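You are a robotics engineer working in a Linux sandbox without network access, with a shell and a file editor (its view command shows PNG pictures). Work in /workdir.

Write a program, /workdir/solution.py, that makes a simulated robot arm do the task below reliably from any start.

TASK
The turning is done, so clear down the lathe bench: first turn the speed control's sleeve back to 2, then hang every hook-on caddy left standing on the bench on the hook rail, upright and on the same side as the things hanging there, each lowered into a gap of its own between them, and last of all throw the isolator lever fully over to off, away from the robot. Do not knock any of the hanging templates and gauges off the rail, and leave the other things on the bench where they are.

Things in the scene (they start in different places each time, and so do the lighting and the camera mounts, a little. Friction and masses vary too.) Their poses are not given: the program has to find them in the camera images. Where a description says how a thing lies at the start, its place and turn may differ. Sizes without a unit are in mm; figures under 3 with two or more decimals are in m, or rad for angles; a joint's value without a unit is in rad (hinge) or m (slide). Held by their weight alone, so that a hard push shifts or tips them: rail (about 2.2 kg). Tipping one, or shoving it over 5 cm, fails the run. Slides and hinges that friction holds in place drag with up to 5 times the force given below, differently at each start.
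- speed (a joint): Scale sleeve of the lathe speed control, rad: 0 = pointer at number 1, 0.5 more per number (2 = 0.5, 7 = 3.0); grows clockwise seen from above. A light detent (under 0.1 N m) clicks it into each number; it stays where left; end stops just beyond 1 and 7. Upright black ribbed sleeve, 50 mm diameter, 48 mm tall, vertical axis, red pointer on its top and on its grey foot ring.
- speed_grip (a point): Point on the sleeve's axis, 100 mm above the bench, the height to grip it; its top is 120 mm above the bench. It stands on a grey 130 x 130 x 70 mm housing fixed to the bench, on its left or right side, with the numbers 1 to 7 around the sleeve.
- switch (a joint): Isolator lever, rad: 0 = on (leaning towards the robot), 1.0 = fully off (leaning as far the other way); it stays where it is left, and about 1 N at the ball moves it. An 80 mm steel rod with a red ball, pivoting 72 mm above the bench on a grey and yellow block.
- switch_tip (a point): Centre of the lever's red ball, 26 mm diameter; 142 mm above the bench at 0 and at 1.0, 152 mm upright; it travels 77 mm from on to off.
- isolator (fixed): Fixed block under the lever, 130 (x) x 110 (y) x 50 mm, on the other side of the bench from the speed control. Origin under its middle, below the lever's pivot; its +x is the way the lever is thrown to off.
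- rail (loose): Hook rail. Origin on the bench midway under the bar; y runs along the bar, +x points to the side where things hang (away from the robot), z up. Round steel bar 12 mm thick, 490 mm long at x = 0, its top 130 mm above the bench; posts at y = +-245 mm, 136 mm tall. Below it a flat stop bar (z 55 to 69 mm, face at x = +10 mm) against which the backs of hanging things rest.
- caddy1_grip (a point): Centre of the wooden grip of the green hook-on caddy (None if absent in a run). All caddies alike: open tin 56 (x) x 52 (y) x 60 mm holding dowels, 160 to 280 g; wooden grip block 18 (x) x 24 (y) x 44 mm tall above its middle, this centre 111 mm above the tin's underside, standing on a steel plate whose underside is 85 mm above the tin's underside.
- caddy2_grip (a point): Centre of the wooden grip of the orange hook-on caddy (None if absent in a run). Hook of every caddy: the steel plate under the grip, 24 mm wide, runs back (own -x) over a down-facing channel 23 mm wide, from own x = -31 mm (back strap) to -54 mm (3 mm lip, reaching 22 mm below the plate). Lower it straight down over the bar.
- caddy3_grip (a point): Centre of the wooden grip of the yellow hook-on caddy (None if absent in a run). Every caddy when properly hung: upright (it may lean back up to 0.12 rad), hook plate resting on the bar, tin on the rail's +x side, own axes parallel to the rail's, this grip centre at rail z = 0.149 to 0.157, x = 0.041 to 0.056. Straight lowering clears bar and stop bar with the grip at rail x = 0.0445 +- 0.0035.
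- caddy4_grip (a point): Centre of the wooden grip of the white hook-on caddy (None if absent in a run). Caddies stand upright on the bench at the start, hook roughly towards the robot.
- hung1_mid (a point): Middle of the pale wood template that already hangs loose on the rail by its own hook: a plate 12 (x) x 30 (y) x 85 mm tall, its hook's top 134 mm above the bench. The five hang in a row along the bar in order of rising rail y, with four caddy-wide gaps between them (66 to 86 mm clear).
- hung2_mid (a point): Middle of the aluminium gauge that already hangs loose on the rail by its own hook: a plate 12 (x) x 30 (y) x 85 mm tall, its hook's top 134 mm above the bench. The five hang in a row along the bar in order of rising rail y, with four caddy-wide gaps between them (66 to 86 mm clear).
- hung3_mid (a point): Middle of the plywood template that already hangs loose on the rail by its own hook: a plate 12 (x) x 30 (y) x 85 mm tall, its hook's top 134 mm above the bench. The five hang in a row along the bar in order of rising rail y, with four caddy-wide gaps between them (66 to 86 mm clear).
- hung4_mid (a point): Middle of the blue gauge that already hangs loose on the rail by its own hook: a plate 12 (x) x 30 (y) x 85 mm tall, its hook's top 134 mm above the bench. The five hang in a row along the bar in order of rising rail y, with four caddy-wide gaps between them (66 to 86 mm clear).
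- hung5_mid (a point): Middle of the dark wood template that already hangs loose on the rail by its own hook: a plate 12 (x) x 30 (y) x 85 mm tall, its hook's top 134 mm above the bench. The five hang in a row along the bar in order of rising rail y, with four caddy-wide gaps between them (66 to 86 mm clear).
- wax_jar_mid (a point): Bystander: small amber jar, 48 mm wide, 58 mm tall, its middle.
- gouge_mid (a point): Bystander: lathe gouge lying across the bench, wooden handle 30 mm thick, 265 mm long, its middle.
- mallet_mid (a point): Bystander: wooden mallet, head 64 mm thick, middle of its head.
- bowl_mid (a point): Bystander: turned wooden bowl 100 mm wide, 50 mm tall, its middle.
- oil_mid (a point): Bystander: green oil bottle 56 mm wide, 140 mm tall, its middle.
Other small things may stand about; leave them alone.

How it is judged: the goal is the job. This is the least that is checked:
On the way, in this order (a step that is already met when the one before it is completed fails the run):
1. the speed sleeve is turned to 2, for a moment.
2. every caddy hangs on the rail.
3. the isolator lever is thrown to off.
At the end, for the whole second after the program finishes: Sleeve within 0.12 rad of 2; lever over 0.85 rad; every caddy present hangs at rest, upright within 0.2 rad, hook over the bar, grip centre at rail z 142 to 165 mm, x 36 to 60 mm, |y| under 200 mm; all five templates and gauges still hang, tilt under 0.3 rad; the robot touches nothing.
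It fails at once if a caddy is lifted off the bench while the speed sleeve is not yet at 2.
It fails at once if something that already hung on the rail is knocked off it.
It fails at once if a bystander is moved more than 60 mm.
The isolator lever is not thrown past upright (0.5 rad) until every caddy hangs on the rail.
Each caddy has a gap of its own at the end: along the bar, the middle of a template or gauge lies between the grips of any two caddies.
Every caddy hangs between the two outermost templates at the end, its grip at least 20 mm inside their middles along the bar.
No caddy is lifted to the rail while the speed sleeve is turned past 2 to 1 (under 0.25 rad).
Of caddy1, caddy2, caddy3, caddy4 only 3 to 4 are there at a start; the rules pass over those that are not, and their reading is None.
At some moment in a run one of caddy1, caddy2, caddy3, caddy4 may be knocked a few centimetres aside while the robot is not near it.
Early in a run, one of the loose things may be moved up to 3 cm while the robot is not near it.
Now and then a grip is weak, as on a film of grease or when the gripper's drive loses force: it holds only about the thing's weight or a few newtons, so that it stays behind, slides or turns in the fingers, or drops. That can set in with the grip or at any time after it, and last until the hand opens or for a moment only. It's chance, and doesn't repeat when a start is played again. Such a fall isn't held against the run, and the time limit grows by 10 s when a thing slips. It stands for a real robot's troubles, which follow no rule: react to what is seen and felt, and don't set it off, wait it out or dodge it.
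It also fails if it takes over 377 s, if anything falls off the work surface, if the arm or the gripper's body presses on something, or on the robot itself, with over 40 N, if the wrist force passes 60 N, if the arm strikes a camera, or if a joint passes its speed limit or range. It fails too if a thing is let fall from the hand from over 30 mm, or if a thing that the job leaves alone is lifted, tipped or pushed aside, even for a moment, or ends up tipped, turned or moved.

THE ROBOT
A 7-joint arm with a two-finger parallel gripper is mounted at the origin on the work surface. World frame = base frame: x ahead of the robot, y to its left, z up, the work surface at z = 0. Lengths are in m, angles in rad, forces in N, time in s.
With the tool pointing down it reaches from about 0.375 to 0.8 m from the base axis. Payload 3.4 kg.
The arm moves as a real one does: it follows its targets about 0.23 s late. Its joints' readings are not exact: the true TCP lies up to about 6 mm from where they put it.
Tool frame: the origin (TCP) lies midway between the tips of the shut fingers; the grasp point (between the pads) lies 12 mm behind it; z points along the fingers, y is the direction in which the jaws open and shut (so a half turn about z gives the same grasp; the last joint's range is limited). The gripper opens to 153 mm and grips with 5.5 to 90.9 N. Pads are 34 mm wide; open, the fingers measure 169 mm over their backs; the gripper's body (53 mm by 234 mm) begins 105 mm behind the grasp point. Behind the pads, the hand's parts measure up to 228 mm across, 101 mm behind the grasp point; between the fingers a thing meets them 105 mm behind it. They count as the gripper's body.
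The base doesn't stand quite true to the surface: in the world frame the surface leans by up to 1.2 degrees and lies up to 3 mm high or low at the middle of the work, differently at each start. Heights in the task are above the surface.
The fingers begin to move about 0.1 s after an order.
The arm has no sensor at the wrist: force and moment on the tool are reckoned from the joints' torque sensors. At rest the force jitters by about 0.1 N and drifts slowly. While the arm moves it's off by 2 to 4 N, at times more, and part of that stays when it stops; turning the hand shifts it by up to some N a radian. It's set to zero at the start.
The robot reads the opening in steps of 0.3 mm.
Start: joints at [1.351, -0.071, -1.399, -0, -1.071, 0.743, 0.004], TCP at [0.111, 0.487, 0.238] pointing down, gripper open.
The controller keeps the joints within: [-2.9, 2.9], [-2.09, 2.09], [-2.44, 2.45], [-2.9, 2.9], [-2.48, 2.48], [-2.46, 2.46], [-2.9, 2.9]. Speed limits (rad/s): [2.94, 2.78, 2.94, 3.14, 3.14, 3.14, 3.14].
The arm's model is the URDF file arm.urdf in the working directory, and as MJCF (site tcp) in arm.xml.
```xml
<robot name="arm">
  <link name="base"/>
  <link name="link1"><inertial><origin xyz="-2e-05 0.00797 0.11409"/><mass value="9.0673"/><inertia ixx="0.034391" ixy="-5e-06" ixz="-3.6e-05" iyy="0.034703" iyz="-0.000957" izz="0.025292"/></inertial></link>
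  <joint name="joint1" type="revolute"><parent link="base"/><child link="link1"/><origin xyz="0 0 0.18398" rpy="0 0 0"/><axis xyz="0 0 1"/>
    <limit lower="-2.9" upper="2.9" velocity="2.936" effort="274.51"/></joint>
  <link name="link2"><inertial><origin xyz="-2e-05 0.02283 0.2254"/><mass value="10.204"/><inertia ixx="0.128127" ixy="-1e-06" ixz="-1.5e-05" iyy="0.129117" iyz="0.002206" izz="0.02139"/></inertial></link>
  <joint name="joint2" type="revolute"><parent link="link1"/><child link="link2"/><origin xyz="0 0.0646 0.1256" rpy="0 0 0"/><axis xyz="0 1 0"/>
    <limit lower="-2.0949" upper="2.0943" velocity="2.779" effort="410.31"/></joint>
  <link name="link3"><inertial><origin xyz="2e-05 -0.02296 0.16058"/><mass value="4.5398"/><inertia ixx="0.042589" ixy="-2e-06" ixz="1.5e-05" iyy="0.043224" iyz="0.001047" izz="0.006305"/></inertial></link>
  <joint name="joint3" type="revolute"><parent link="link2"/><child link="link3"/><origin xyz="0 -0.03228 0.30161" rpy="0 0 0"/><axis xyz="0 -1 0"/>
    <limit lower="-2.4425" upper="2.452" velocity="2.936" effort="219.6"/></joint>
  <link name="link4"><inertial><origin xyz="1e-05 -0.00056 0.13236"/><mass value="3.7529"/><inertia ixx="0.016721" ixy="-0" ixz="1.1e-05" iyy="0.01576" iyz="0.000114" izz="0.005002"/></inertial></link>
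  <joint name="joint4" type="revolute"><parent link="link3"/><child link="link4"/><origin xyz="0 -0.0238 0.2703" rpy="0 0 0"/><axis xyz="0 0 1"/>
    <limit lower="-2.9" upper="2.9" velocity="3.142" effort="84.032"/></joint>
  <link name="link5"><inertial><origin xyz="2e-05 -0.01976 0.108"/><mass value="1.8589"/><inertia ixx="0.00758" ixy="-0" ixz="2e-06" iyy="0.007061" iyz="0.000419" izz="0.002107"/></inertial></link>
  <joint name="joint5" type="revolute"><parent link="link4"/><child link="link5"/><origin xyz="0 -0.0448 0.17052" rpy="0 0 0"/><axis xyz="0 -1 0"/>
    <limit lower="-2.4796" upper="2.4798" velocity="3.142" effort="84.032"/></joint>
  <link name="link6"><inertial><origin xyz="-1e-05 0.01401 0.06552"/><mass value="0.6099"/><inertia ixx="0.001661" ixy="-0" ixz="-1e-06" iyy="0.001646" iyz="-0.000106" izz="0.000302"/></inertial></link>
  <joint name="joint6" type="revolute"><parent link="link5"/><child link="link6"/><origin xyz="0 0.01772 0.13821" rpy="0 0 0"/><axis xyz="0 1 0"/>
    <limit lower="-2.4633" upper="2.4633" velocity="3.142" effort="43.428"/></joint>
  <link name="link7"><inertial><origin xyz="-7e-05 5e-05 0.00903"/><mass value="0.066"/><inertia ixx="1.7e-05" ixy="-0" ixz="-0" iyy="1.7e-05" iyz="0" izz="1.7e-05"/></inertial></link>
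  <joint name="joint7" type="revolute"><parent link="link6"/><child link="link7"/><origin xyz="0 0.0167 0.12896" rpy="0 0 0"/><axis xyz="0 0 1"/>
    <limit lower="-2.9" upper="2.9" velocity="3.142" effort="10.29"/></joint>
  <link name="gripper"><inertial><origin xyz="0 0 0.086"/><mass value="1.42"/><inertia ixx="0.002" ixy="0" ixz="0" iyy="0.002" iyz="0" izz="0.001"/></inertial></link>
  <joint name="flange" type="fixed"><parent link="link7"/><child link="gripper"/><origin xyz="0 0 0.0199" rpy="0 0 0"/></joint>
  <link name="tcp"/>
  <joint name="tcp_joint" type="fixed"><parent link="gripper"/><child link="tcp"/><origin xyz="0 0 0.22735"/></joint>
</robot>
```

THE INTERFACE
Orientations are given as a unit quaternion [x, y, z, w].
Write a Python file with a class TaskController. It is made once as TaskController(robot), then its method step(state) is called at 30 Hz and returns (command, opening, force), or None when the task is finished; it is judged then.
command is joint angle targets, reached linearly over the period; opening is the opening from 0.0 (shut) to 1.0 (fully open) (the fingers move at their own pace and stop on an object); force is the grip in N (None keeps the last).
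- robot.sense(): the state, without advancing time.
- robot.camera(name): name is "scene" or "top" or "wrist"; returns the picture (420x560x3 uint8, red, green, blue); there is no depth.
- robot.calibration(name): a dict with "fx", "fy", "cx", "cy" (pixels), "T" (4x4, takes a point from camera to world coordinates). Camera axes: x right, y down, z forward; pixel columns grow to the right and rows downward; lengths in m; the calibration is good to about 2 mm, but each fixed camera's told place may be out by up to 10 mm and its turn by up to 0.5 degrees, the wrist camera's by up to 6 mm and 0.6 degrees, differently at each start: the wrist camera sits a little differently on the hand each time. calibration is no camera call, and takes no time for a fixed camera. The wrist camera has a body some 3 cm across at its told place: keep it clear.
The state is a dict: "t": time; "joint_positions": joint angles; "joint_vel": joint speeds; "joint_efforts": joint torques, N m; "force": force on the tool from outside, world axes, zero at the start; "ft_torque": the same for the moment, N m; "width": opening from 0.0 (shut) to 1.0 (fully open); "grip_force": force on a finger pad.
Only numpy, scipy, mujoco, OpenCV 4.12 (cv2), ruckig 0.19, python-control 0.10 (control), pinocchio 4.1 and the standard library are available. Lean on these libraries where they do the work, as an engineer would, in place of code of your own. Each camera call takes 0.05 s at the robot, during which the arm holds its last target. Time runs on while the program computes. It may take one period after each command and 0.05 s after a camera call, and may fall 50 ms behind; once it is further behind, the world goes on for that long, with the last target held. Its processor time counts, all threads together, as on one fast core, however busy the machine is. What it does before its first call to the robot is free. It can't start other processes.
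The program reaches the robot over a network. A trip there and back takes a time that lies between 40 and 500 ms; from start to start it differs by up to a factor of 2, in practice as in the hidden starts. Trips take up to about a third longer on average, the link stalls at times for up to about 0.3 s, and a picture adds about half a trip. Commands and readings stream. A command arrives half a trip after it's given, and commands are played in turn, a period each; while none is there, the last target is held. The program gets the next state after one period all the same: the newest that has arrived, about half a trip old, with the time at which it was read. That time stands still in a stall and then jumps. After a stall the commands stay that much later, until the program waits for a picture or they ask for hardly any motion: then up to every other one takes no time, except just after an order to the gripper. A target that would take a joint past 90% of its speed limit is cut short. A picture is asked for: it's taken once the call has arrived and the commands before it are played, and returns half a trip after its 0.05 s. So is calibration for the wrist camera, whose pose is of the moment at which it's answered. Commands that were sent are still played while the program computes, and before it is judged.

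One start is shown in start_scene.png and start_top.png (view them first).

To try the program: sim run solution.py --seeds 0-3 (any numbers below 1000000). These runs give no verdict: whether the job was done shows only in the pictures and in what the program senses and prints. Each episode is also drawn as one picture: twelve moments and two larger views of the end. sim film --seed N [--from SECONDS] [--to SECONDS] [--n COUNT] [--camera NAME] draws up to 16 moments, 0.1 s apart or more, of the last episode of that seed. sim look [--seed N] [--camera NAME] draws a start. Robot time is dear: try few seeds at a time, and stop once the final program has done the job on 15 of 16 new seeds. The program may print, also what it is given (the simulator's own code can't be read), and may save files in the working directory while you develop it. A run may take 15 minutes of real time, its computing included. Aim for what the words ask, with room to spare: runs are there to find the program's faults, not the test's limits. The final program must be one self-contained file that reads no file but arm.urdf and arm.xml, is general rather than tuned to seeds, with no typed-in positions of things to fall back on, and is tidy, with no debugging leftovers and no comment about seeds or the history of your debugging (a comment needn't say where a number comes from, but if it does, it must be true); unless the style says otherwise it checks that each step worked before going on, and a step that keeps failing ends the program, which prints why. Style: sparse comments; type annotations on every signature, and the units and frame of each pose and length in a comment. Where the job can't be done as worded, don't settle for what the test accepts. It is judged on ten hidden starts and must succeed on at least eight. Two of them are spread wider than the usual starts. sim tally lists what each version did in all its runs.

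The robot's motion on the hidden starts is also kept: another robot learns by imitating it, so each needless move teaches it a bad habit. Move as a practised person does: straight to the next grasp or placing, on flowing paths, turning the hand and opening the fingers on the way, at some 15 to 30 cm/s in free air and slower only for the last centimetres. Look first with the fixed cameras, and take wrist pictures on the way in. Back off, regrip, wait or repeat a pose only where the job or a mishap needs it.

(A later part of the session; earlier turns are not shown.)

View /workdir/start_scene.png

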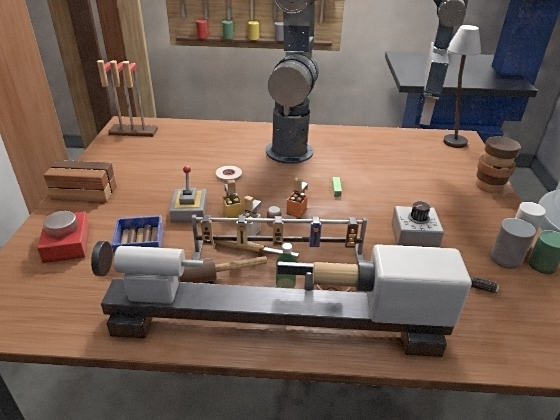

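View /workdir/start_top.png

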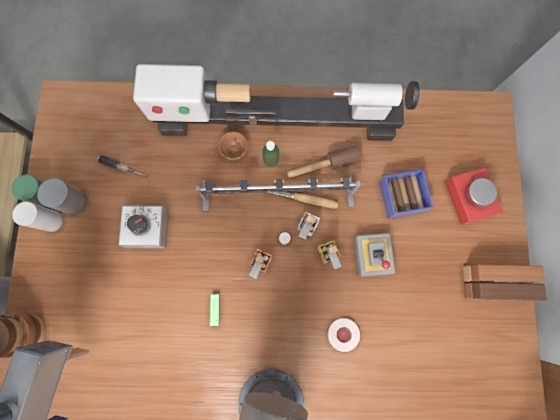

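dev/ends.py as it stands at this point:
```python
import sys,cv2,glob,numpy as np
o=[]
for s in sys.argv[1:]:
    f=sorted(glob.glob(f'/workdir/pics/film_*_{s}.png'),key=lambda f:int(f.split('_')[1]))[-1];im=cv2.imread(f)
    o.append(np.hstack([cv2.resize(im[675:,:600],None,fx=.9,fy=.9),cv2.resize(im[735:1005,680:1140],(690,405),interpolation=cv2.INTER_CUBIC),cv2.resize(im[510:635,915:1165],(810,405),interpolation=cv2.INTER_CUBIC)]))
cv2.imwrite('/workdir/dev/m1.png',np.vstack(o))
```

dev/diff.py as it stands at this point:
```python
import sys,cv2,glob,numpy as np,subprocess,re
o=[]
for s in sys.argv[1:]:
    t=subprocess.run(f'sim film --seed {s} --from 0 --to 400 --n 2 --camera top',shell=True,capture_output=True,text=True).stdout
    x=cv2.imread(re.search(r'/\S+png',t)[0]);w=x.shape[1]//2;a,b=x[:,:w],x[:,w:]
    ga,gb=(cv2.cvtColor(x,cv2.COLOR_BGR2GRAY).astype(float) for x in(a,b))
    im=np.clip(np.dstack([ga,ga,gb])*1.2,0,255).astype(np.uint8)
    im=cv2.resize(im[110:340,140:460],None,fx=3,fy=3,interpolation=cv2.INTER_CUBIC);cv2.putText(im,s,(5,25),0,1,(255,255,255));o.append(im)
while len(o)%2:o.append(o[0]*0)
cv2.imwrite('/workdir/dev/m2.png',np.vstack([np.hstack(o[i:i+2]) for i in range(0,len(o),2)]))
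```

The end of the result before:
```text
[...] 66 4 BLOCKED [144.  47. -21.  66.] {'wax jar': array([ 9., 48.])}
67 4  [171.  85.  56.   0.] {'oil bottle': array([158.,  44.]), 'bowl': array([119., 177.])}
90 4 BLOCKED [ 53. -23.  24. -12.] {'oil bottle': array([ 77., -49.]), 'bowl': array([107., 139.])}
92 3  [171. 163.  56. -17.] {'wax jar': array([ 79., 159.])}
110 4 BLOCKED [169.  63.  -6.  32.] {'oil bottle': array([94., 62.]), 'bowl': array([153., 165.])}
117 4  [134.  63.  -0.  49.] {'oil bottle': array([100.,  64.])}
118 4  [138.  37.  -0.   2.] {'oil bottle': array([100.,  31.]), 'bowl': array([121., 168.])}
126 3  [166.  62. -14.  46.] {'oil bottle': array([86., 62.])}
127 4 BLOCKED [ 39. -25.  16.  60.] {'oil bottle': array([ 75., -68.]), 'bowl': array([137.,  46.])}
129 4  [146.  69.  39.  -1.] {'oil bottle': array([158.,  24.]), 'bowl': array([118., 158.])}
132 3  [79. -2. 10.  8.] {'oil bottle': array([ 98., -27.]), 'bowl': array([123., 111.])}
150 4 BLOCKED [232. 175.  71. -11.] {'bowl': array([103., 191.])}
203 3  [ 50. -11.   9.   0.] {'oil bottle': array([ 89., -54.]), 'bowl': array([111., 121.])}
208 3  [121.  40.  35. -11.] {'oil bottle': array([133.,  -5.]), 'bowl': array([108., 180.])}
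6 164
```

```bash
cd /workdir && md5sum solution.py; sim run solution.py --seeds 208 | grep -v drawn; sim tally | grep "as it stands"; sim run solution.py --seeds 212-215 | grep -v drawn; sim tally | grep "as it stands"; python dev/ends.py 212 213 214 215; python dev/diff.py 208 212 213 214 215
```

View /workdir/dev/m1.png

View /workdir/dev/m2.png

```text
114b1c5023f6a78de2f49d1194b38391  solution.py
seed 208: ran (53.38 s, 1.46 s of it while the program computed)
  peaks (forces smoothed over 0.04 s; joint_speed as a share of its limit): {'wrist_N': 12.53, 'joint_speed': 0.5}
  printed:
    Done: speed at 2, caddies hung, isolator off.
1 run
version 11, solution.py as it stands: 1 runs, on seeds 208; peak wrist force 12 N, highest fall 0 mm, largest shift of a thing to be left alone 0 mm
seed 212: ran (65.44 s, 1.63 s of it while the program computed)
  peaks (forces smoothed over 0.04 s; joint_speed as a share of its limit): {'wrist_N': 17.67, 'joint_speed': 0.5}
  printed:
    A caddy slipped as it was lifted.
    Done: speed at 2, caddies hung, isolator off.
seed 213: ran (46.51 s, 1.55 s of it while the program computed)
  peaks (forces smoothed over 0.04 s; joint_speed as a share of its limit): {'wrist_N': 11.75, 'joint_speed': 0.5}
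  printed:
    Done: speed at 2, caddies hung, isolator off.
seed 214: ran (54.86 s, 1.51 s of it while the program computed)
  peaks (forces smoothed over 0.04 s; joint_speed as a share of its limit): {'wrist_N': 11.12, 'joint_speed': 0.5}
  printed:
    A caddy slipped as it was lifted.
    Done: speed at 2, caddies hung, isolator off.
seed 215: ran (60.03 s, 1.75 s of it while the program computed)
  peaks (forces smoothed over 0.04 s; joint_speed as a share of its limit): {'wrist_N': 15.87, 'joint_speed': 0.5}
  printed:
    Done: speed at 2, caddies hung, isolator off.
4 run
version 11, solution.py as it stands: 5 runs, on seeds 208,212-215; peak wrist force 18 N, highest fall 1 mm, largest shift of a thing to be left alone 0 mm
```

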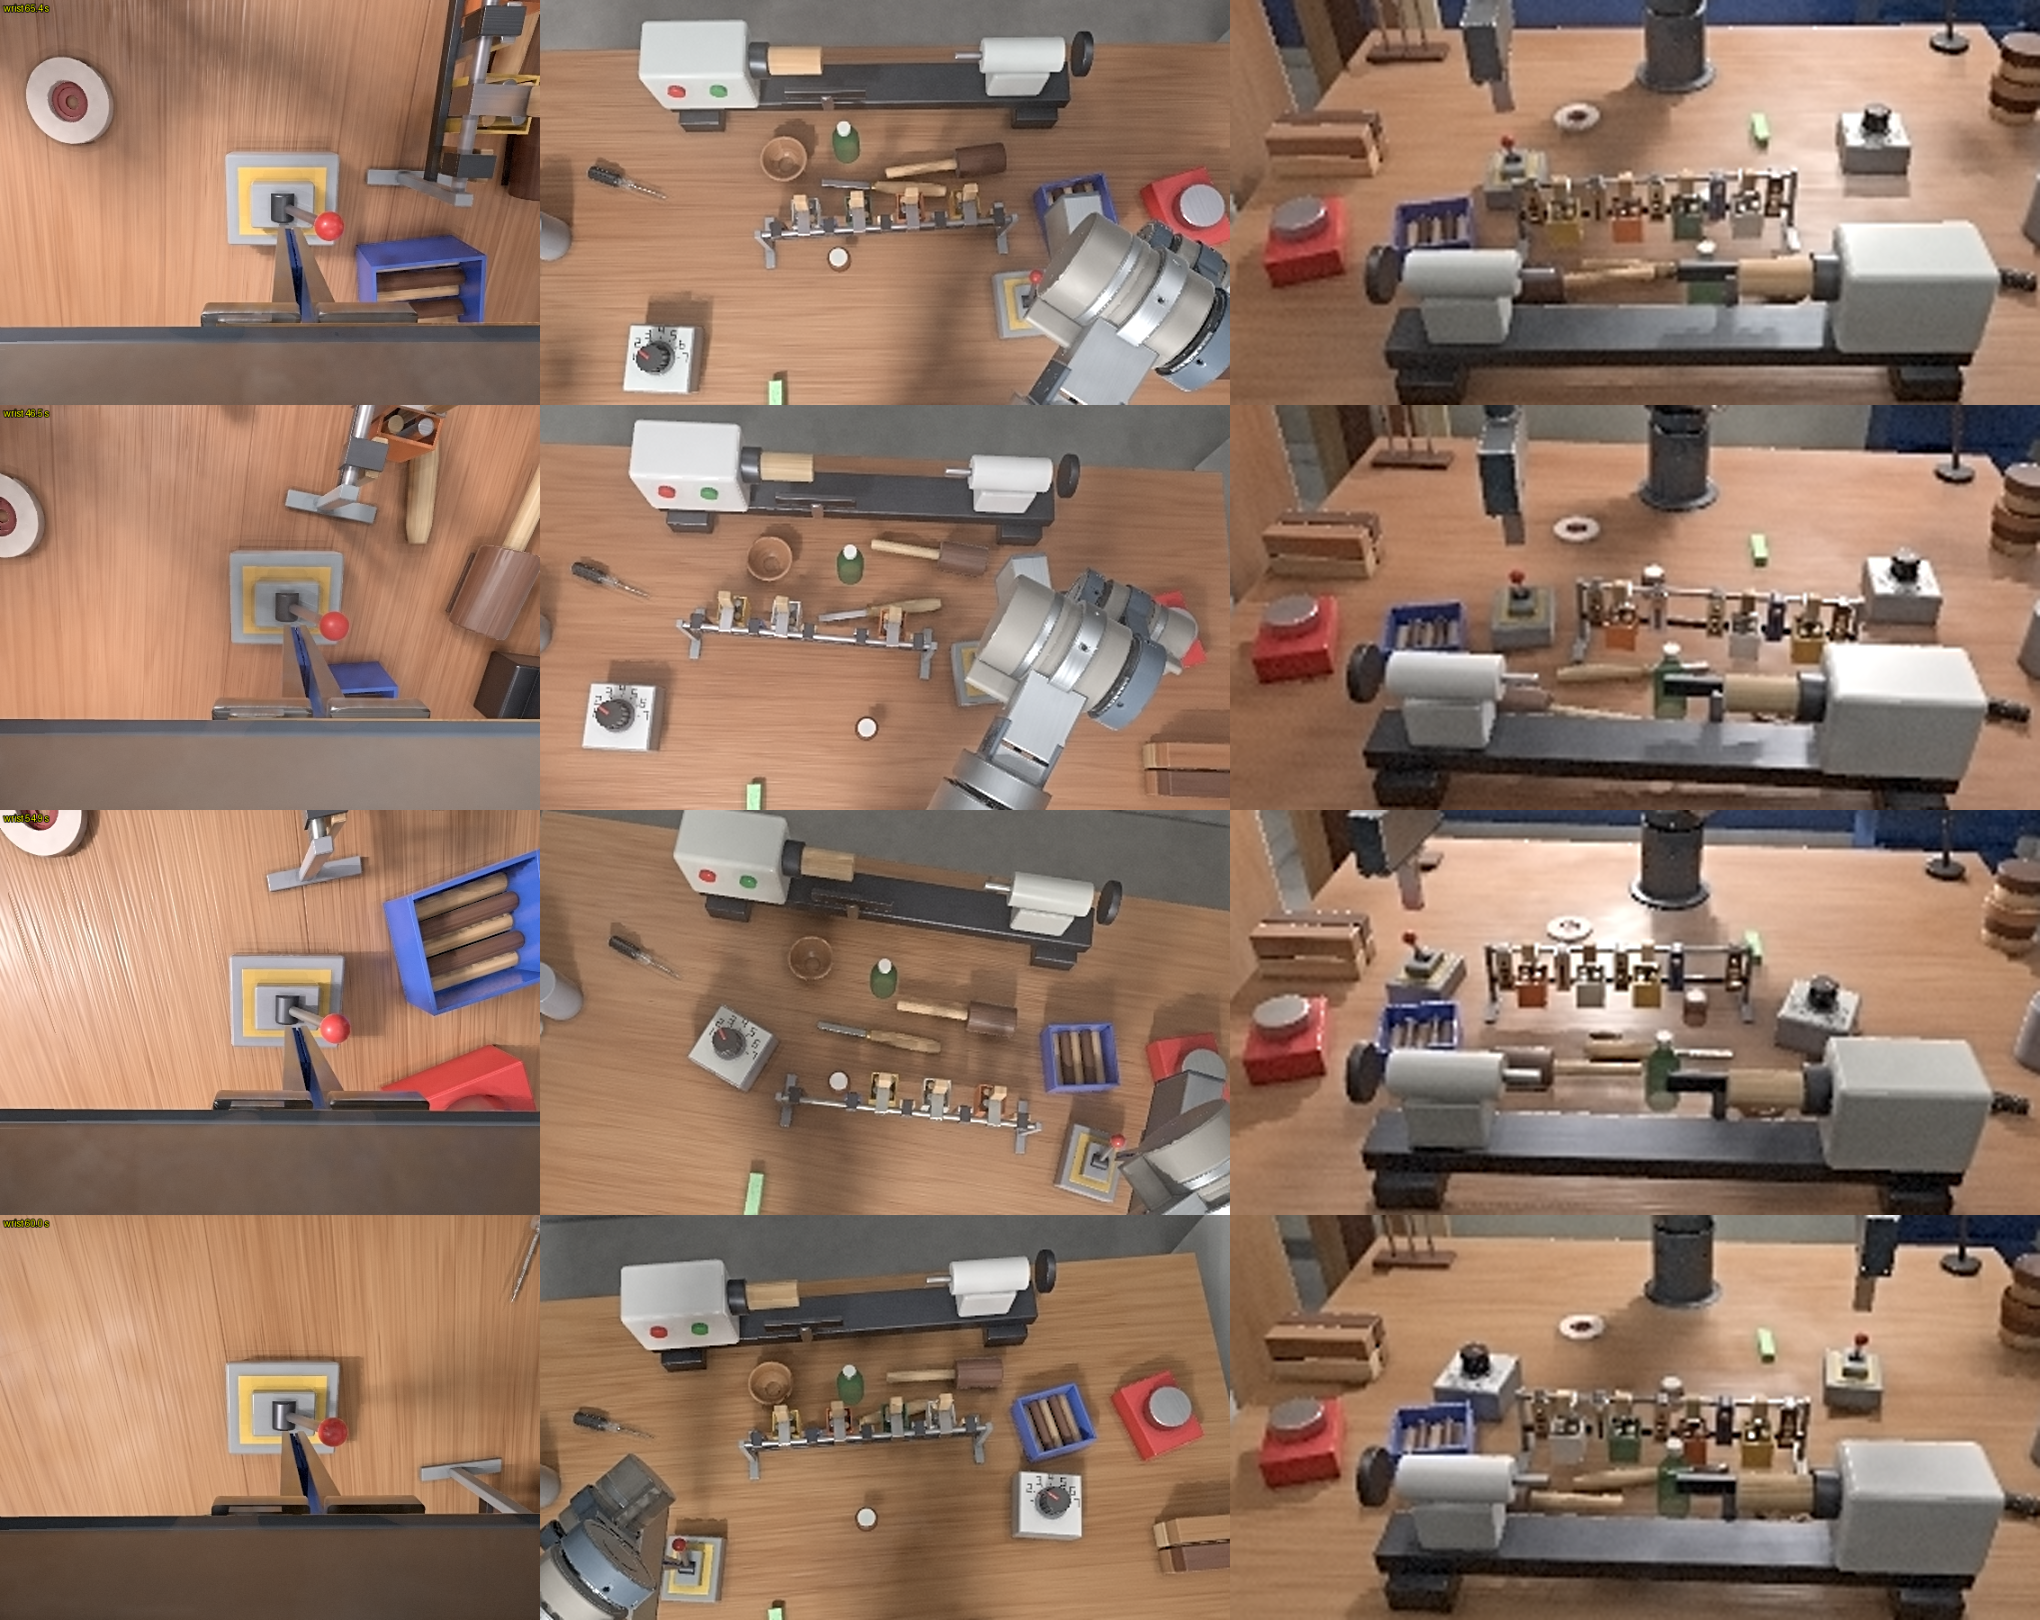

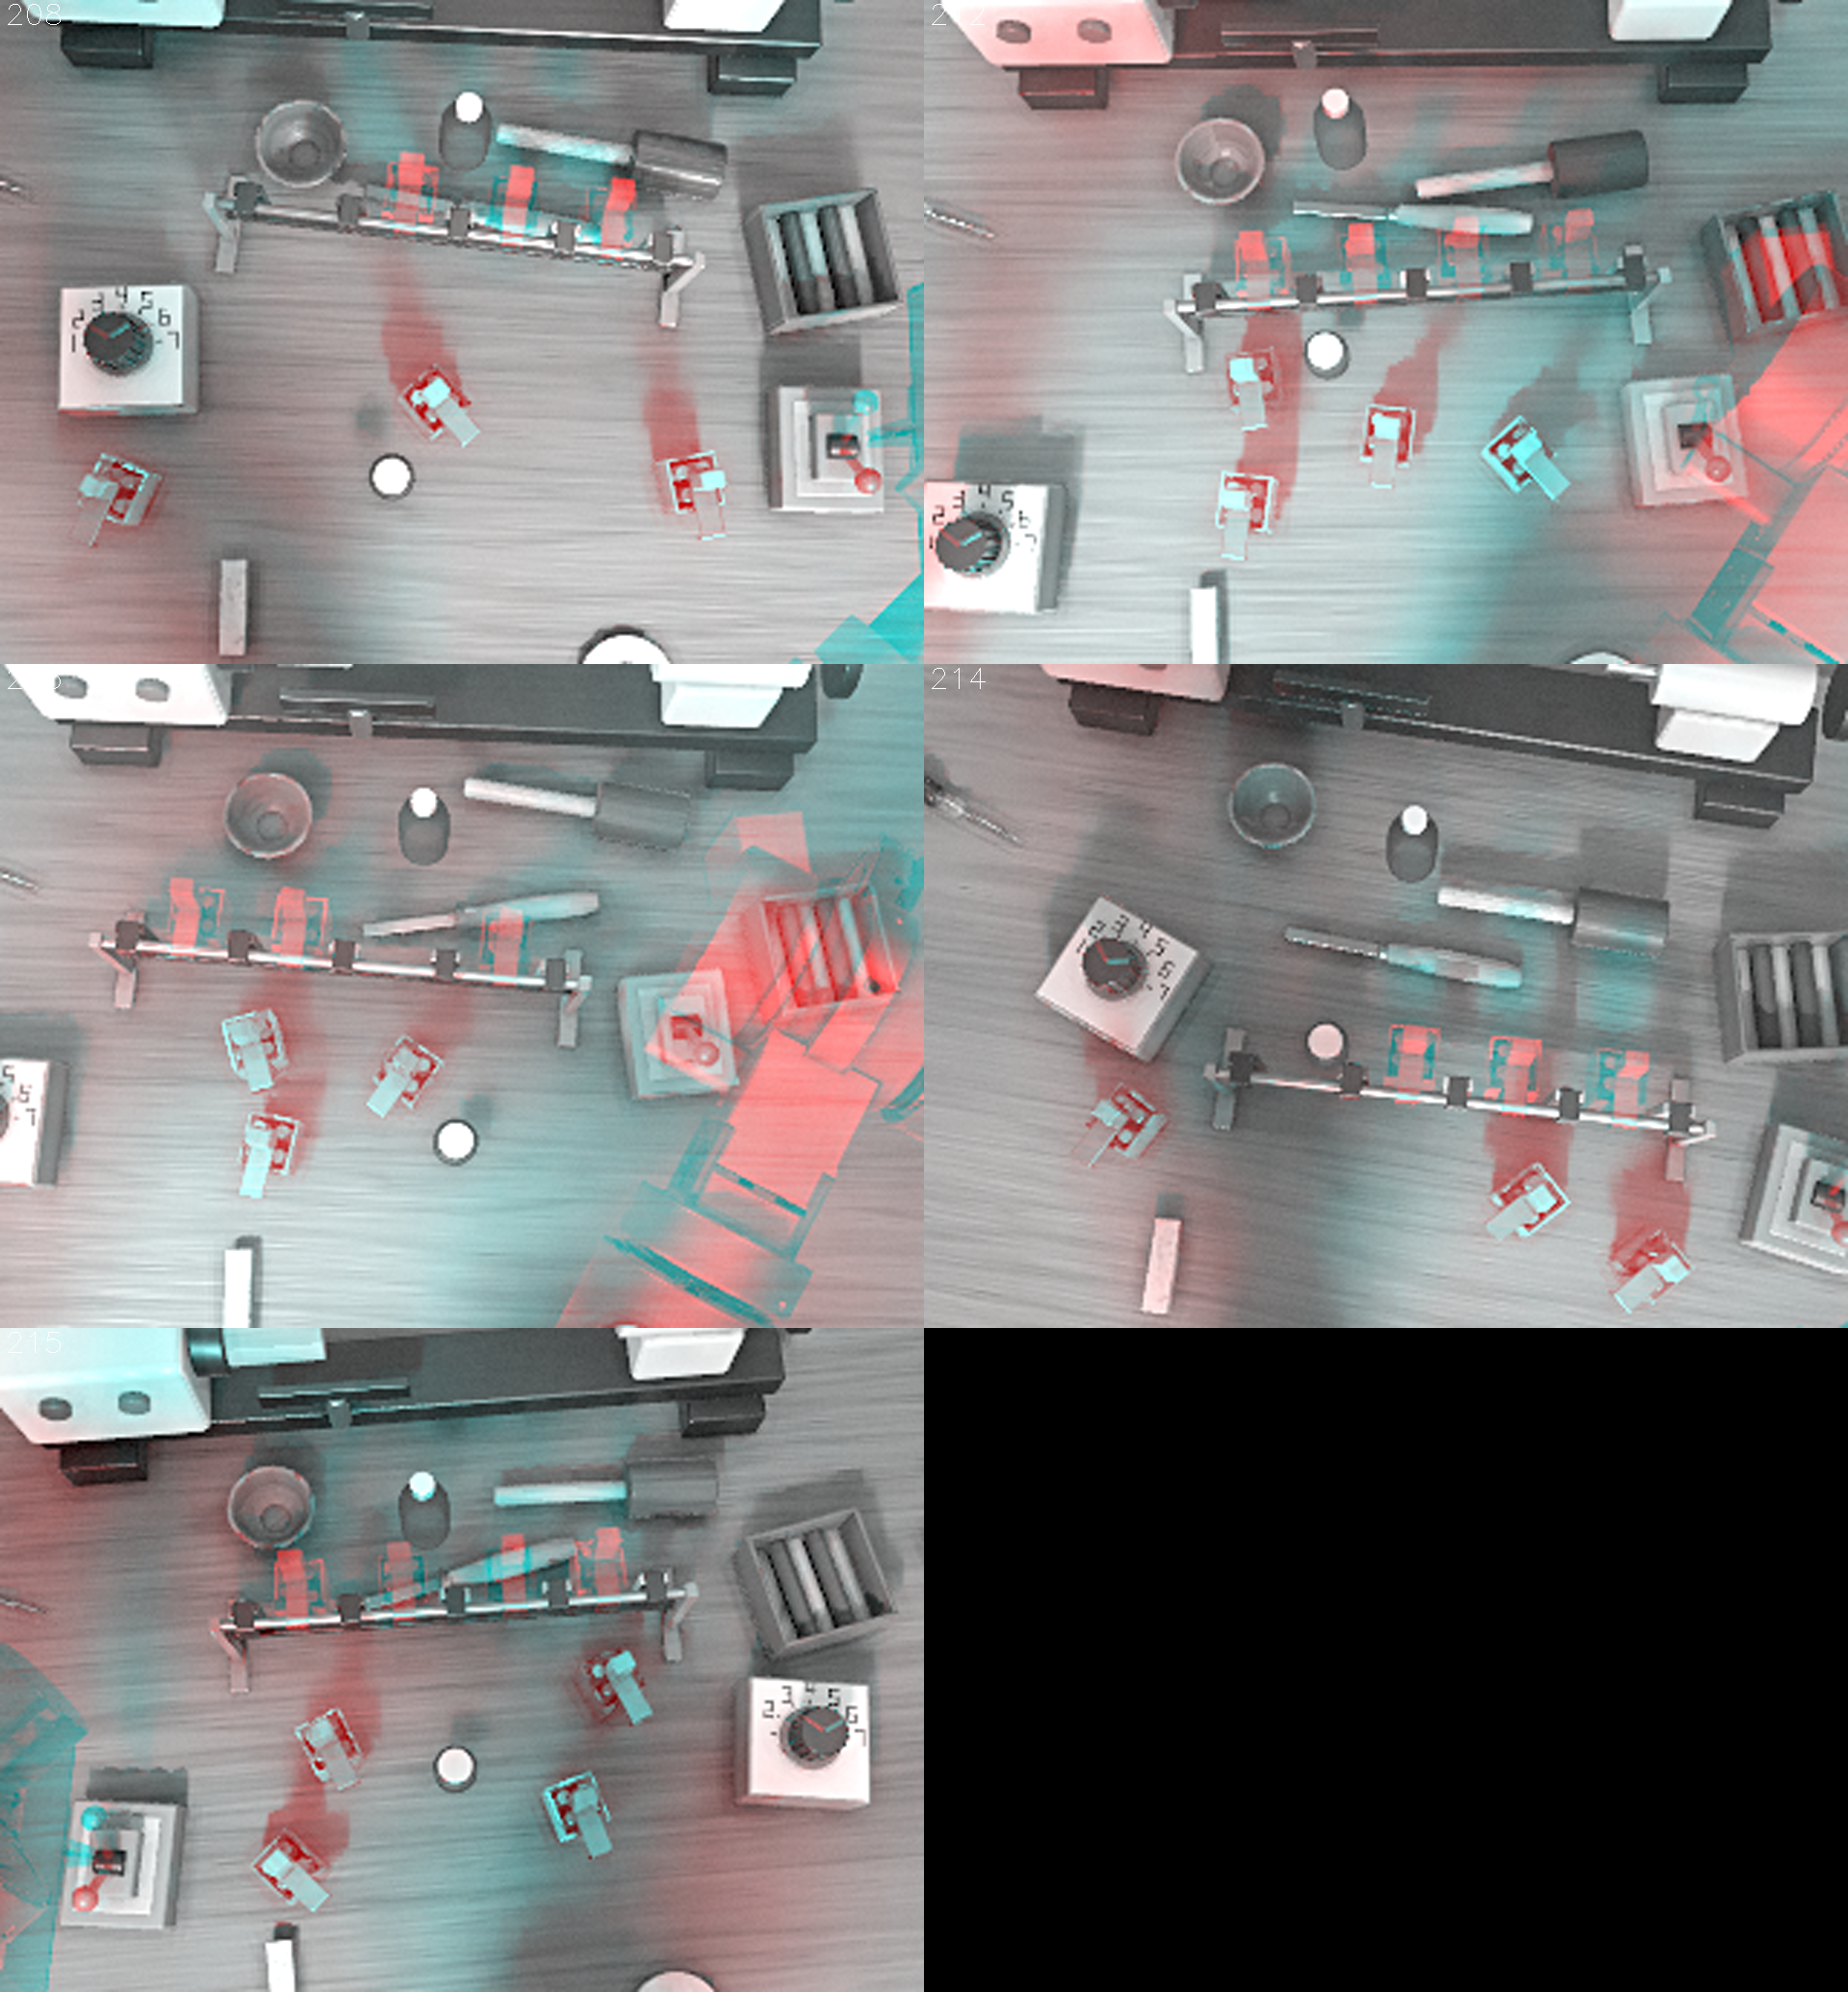

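```bash
cd /workdir && sim run solution.py --seeds 216-219 | grep -v drawn; sim tally | grep "as it stands"; python dev/ends.py 216 217 218 219
```

View /workdir/dev/m1.png

```text
seed 216: ran (46.43 s, 1.68 s of it while the program computed)
  peaks (forces smoothed over 0.04 s; joint_speed as a share of its limit): {'wrist_N': 15.32, 'joint_speed': 0.5}
  printed:
    Stopped: no free gap is left that takes a caddy without pushing the oil bottle or the bowl; the isolator stays on.
seed 217: ran (60.29 s, 1.68 s of it while the program computed)
  peaks (forces smoothed over 0.04 s; joint_speed as a share of its limit): {'wrist_N': 11.27, 'joint_speed': 0.49}
  printed:
    Done: speed at 2, caddies hung, isolator off.
seed 218: ran (60.29 s, 1.76 s of it while the program computed)
  peaks (forces smoothed over 0.04 s; joint_speed as a share of its limit): {'wrist_N': 15.98, 'joint_speed': 0.5}
  printed:
    Done: speed at 2, caddies hung, isolator off.
seed 219: ran (64.79 s, 1.72 s of it while the program computed)
  peaks (forces smoothed over 0.04 s; joint_speed as a share of its limit): {'wrist_N': 15.55, 'joint_speed': 0.5}
  printed:
    A caddy slipped as it was lifted.
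    Done: speed at 2, caddies hung, isolator off.
4 run
version 11, solution.py as it stands: 9 runs, on seeds 208,212-219; peak wrist force 18 N, highest fall 1 mm, largest shift of a thing to be left alone 0 mm
```

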